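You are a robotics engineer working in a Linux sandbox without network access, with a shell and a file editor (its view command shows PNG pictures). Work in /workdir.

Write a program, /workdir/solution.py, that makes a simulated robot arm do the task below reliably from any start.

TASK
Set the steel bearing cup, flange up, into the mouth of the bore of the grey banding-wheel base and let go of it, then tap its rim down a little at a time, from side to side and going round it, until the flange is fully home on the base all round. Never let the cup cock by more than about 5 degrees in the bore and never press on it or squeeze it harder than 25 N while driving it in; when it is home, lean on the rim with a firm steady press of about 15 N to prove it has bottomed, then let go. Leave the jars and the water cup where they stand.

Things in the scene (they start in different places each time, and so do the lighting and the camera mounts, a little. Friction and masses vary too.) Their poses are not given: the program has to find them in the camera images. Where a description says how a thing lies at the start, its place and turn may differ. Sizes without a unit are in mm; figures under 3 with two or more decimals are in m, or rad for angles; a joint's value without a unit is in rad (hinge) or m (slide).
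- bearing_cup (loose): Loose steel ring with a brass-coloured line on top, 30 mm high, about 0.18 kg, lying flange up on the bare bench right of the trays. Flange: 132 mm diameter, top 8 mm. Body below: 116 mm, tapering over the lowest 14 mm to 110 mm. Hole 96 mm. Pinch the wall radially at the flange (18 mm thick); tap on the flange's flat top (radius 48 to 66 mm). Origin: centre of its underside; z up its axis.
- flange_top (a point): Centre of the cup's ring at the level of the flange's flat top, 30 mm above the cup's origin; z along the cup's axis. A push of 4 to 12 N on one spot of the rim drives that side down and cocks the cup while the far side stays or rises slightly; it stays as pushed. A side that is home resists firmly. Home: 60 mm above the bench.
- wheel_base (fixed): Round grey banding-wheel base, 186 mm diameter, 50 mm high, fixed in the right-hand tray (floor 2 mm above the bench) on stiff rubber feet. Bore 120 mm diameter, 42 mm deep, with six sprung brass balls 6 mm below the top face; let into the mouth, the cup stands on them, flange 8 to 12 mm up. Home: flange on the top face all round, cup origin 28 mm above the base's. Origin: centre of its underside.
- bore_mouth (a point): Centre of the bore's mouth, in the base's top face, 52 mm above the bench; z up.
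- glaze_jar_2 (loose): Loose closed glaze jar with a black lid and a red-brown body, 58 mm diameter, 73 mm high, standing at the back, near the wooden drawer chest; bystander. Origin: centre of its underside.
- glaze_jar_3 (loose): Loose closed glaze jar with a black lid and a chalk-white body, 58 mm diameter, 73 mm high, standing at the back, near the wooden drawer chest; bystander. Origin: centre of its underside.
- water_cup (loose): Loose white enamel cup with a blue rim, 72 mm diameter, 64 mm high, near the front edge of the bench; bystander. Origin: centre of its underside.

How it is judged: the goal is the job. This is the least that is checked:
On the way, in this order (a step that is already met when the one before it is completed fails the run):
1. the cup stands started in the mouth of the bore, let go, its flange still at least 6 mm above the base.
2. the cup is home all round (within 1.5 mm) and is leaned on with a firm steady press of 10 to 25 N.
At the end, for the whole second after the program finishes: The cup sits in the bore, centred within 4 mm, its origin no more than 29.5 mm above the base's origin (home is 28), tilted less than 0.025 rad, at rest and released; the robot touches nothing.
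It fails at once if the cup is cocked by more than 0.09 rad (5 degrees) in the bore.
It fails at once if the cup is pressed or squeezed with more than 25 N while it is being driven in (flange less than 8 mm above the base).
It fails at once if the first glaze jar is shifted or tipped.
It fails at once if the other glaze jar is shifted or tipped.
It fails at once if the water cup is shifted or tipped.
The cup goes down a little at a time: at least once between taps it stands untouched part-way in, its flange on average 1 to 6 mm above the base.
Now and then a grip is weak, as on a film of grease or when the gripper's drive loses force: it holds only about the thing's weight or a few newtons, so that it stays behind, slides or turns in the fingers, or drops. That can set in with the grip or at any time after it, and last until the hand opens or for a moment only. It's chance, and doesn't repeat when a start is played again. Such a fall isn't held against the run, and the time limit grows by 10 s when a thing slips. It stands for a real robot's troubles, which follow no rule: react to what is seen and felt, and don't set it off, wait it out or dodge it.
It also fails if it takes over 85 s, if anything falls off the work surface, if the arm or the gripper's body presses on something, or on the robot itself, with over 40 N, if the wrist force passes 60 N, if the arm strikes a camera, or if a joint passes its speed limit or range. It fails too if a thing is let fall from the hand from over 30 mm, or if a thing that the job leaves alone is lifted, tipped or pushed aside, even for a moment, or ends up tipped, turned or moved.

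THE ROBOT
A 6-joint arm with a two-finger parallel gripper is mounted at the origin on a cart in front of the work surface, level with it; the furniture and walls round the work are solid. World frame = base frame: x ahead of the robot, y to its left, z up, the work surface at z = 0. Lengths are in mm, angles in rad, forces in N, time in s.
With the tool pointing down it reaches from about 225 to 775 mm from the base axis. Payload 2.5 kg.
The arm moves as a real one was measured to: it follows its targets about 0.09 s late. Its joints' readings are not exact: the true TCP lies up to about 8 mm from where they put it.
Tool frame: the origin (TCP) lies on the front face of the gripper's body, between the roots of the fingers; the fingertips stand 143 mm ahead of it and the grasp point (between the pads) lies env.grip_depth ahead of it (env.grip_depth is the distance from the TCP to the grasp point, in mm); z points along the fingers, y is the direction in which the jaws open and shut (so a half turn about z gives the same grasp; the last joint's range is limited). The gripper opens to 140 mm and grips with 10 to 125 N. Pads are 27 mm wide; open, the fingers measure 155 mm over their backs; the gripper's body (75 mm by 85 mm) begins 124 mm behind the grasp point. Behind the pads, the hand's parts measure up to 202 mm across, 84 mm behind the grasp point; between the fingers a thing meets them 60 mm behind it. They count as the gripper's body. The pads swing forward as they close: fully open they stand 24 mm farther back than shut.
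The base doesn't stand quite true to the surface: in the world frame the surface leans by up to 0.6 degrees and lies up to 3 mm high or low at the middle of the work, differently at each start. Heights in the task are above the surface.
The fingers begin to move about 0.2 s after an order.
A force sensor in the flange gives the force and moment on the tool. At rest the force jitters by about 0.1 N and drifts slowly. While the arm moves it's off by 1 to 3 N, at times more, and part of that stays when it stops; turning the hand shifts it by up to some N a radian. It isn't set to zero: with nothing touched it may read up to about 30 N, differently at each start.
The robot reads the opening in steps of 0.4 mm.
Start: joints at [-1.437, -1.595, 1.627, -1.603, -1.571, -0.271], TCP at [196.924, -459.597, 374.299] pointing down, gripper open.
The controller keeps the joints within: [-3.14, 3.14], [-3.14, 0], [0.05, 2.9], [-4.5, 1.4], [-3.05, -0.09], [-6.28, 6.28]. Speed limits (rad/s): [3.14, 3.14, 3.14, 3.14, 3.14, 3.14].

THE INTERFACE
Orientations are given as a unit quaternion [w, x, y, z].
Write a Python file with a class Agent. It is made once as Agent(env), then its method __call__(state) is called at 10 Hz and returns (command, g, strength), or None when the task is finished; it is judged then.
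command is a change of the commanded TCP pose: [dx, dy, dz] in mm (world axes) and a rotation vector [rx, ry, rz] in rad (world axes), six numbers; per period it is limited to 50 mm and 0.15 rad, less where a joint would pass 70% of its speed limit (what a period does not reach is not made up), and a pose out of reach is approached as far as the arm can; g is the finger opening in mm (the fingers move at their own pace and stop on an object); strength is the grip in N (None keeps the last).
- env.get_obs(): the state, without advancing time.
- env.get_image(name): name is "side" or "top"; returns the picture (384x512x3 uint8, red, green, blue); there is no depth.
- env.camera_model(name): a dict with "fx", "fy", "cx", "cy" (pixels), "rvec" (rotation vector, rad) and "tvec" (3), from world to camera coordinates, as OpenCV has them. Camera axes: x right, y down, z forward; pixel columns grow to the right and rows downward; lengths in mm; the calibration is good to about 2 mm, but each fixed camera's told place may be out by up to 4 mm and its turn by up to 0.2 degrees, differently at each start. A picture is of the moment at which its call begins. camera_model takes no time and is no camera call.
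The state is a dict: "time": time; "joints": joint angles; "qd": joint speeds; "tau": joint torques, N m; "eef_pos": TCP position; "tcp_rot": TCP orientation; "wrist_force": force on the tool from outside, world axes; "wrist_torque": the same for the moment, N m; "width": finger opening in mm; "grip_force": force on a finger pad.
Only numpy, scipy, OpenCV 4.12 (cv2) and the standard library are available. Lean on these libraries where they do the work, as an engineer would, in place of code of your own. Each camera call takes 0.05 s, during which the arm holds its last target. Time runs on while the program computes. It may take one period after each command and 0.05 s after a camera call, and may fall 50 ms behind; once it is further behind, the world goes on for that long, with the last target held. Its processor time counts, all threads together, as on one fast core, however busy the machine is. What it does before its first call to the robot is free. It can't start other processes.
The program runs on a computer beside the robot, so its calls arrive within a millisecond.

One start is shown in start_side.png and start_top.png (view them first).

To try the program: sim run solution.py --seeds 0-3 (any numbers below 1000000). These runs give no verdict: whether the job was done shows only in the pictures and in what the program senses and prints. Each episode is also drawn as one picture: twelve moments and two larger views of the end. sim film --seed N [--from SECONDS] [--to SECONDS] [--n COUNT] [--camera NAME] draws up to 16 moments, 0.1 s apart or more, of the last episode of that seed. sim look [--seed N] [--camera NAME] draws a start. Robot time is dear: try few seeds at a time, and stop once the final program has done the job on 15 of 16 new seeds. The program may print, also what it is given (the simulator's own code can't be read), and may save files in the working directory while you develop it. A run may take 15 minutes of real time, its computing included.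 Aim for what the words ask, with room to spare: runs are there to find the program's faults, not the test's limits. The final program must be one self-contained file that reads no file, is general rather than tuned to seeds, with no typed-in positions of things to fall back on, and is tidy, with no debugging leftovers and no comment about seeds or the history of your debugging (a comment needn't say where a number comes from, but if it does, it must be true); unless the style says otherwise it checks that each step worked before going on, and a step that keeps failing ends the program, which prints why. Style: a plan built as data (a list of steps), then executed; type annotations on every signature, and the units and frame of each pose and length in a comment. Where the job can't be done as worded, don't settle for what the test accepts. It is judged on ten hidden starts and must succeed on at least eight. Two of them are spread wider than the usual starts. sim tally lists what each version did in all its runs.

View /workdir/start_side.png

View /workdir/start_top.png

```bash
cd /workdir; ls -la; sim --help; sim run --help; sim look --help; sim film --help; nproc; python3 -V
```

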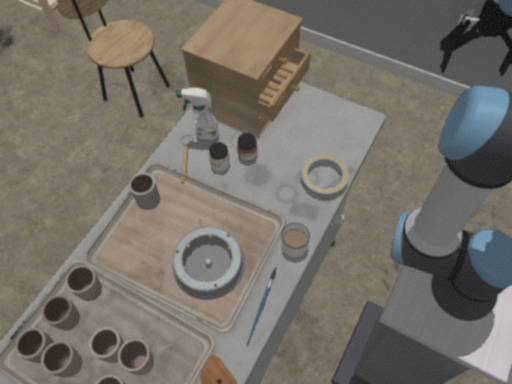

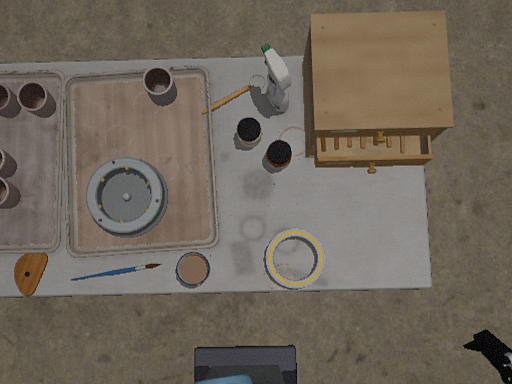

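```text
total 632
drwxr-xr-x  3 agent agent   4096 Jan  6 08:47 .
drwxr-xr-x 23 root  root    4096 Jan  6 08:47 ..
drwxr-xr-x  2 agent agent   4096 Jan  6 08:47 pics
-rw-r--r--  1 agent agent 309220 Jan  1  1970 start_side.png
-rw-r--r--  1 agent agent 323436 Jan  1  1970 start_top.png
usage: sim [-h] {run,look,film,tally} ...

positional arguments:
  {run,look,film,tally}

options:
  -h, --help            show this help message and exit
usage: sim run [-h] [--seeds SEEDS] [--film] program

positional arguments:
  program

options:
  -h, --help     show this help message and exit
  --seeds SEEDS
  --film
usage: sim look [-h] [--seed SEED] [--camera CAMERA]

options:
  -h, --help       show this help message and exit
  --seed SEED
  --camera CAMERA
usage: sim film [-h] [--seed SEED] [--from START] [--to STOP] [--n N]
                [--camera CAMERA]

options:
  -h, --help       show this help message and exit
  --seed SEED
  --from START
  --to STOP
  --n N
  --camera CAMERA
4
Python 3.13.15
```

```bash
cd /workdir; mkdir -p d; cat > probe.py <<'E'
import numpy as np, cv2, pickle, os, glob
class Agent:
    def __init__(s, env):
        s.env=env
    def __call__(s, st):
        e=s.env
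        n=len(glob.glob('d/start*.pkl'))
        d=dict(st=st,gd=e.grip_depth,cams={c:e.camera_model(c) for c in('top','side')},ims={c:[e.get_image(c) for _ in range(3)] for c in('top','side')})
        if n==0: print(st,d['gd'],d['cams'],[a for a in dir(e) if a[0]!='_'])
        pickle.dump(d,open(f'd/start{n}_{os.getpid()}.pkl','wb'))
        return None
E
sim run probe.py --seeds 0-7; ls d pics; sim look --seed 1; sim tally
```

```text
seed 0: ran (1.65 s, 0.05 s of it while the program computed)
  peaks (forces smoothed over 0.04 s; joint_speed as a share of its limit): {'wrist_N': 0.02, 'joint_speed': 0.0}
  printed:
    {'time': 0.0, 'joints': array([-1.4373  , -1.5945  ,  1.627212, -1.6035  , -1.5708  , -0.271308]), 'qd': array([ 0.00088209, -0.00027035, -0.00080967, -0.0007753 , -0.00081884,
            0.00014893]), 'tau': array([-8.22469877e-02, -2.24361061e+01, -2.36916203e+01, -2.64815840e+00,
           -1.75553011e-02,  8.56832480e-03]), 'eef_pos': array([ 196.92342934, -459.5941503 ,  374.29295962]), 'tcp_rot': array([-1.93349948e-06,  8.34817019e-01, -5.50527516e-01, -4.11929205e-06]), 'wrist_force': array([ 2.6376392 ,  4.69652094, -7.84287698]), 'wrist_torque': array([ 0.14761325, -0.01851716,  0.04004292]), 'grip_force': 0.0, 'width': 139.87} 124.3 {'top': {'fx': 602.851329592771, 'fy': 602.851329592771, 'cx': 245.68954678851586, 'cy': 194.1624838650023, 'rvec': array([ 2.13581315, -2.12779355,  0.17642763]), 'tvec': array([ -27.59722467,  587.51077404, 1280.34900249])}, 'side': {'fx': 485.53786308324436, 'fy': 485.53786308324436, 'cx': 257.4861483677172, 'cy': 175.45933603540942, 'rvec': array([ 0.68775482, -2.78515559,  0.84483013]), 'tvec': array([ 474.77565147,  294.21799563, 1199.9409814 ])}} ['PlanningError', 'camera_model', 'get_image', 'get_obs', 'grip_depth']
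seed 1: ran (1.6 s)
  peaks (forces smoothed over 0.04 s; joint_speed as a share of its limit): {'wrist_N': 0.03, 'joint_speed': 0.0}
  printed:
    {'time': 0.0, 'joints': array([-1.4373  , -1.5945  ,  1.6272  , -1.6035  , -1.5708  , -0.271296]), 'qd': array([-0.00029378,  0.00024942, -0.00104788,  0.00030359,  0.00138932,
            0.00085964]), 'tau': array([ 2.05255565e-01, -2.26753831e+01, -2.36668495e+01, -2.63544575e+00,
            2.29453751e-02,  1.98351053e-02]), 'eef_pos': array([ 196.92377047, -459.59669051,  374.2988611 ]), 'tcp_rot': array([ 2.59118563e-06,  8.34813715e-01, -5.50532525e-01, -1.78815312e-07]), 'wrist_force': array([ 0.5963332 , -4.74328977, -2.02956774]), 'wrist_torque': array([0.0222925 , 0.01013057, 0.00592191]), 'grip_force': 0.0, 'width': 139.87} 124.3 {'top': {'fx': 602.851329592771, 'fy': 602.851329592771, 'cx': 245.68954678851586, 'cy': 194.1624838650023, 'rvec': array([ 2.13414541, -2.17453135,  0.15435745]), 'tvec': array([ -34.39391428,  558.50546118, 1292.63158908])}, 'side': {'fx': 485.53786308324436, 'fy': 485.53786308324436, 'cx': 257.4861483677172, 'cy': 175.45933603540942, 'rvec': array([ 0.66528511, -2.8155694 ,  0.84267997]), 'tvec': array([ 477.2736639 ,  286.80765469, 1230.18403316])}} ['PlanningError', 'camera_model', 'get_image', 'get_obs', 'grip_depth']
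seed 2: ran (1.6 s)
  peaks (forces smoothed over 0.04 s; joint_speed as a share of its limit): {'wrist_N': 0.02, 'joint_speed': 0.0}
  printed:
    {'time': 0.0, 'joints': array([-1.437288, -1.5945  ,  1.6272  , -1.6035  , -1.5708  , -0.271296]), 'qd': array([-4.05973034e-04, -3.93944559e-04,  6.94035456e-04, -8.42301895e-05,
            3.19208307e-04, -8.34872663e-04]), 'tau': array([-1.47952885e-01, -2.24355094e+01, -2.36952432e+01, -2.65073155e+00,
           -1.96834804e-02, -1.53649383e-02]), 'eef_pos': array([ 196.92928562, -459.5943274 ,  374.2988611 ]), 'tcp_rot': array([ 2.59118670e-06,  8.34817019e-01, -5.50527516e-01, -1.78799765e-07]), 'wrist_force': array([-0.20054441, -1.58882279, -6.80132395]), 'wrist_torque': array([ 0.04519586, -0.09835668,  0.02365299]), 'grip_force': 0.0, 'width': 139.87} 124.3 {'top': {'fx': 602.851329592771, 'fy': 602.851329592771, 'cx': 245.68954678851586, 'cy': 194.1624838650023, 'rvec': array([ 2.0979371 , -2.16167608,  0.16369922]), 'tvec': array([ -21.01627029,  571.67734913, 1304.93801933])}, 'side': {'fx': 485.53786308324436, 'fy': 485.53786308324436, 'cx': 257.4861483677172, 'cy': 175.45933603540942, 'rvec': array([ 0.69799177, -2.78514718,  0.81205905]), 'tvec': array([ 505.76823068,  290.08519102, 1204.78574208])}} ['PlanningError', 'camera_model', 'get_image', 'get_obs', 'grip_depth']
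seed 3: ran (1.6 s)
  peaks (forces smoothed over 0.04 s; joint_speed as a share of its limit): {'wrist_N': 0.02, 'joint_speed': 0.0}
  printed:
    {'time': 0.0, 'joints': array([-1.4373  , -1.5945  ,  1.6272  , -1.6035  , -1.570788, -0.271296]), 'qd': array([-0.0003519 ,  0.00061308, -0.00056201,  0.00120702, -0.00080976,
           -0.00043448]), 'tau': array([-2.53228138e-01, -2.26866443e+01, -2.36847860e+01, -2.61660696e+00,
           -2.39927710e-02, -3.11111127e-03]), 'eef_pos': array([ 196.92615823, -459.59636985,  374.2988611 ]), 'tcp_rot': array([-1.34930271e-06,  8.34813715e-01, -5.50532524e-01,  4.34584508e-06]), 'wrist_force': array([2.29764337, 0.17111072, 0.56683305]), 'wrist_torque': array([-0.01336122, -0.0287351 ,  0.02696567]), 'grip_force': 0.0, 'width': 139.87} 124.3 {'top': {'fx': 602.851329592771, 'fy': 602.851329592771, 'cx': 245.68954678851586, 'cy': 194.1624838650023, 'rvec': array([ 2.11987242, -2.14779303,  0.16414334]), 'tvec': array([ -29.02289734,  569.05036306, 1298.28410704])}, 'side': {'fx': 485.53786308324436, 'fy': 485.53786308324436, 'cx': 257.4861483677172, 'cy': 175.45933603540942, 'rvec': array([ 0.7950909 , -2.76117906,  0.82685289]), 'tvec': array([ 472.29420348,  310.54675462, 1197.51890084])}} ['PlanningError', 'camera_model', 'get_image', 'get_obs', 'grip_depth']
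seed 4: ran (1.6 s)
  peaks (forces smoothed over 0.04 s; joint_speed as a share of its limit): {'wrist_N': 0.03, 'joint_speed': 0.0}
seed 5: ran (1.6 s)
  peaks (forces smoothed over 0.04 s; joint_speed as a share of its limit): {'wrist_N': 0.03, 'joint_speed': 0.0}
seed 6: ran (1.6 s)
  peaks (forces smoothed over 0.04 s; joint_speed as a share of its limit): {'wrist_N': 0.02, 'joint_speed': 0.0}
seed 7: ran (1.6 s)
  peaks (forces smoothed over 0.04 s; joint_speed as a share of its limit): {'wrist_N': 0.02, 'joint_speed': 0.0}
8 run
d:
start0_872.pkl
start0_873.pkl
start0_874.pkl
start0_875.pkl
start2_907.pkl
start4_910.pkl
start4_918.pkl
start4_921.pkl

pics:
picture: /workdir/pics/look_1.png
version 1, probe.py: 8 runs, on seeds 0-7; peak wrist force 0 N, highest fall 0 mm, largest shift of a thing to be left alone 0 mm
The program as it stands hasn't run.
```

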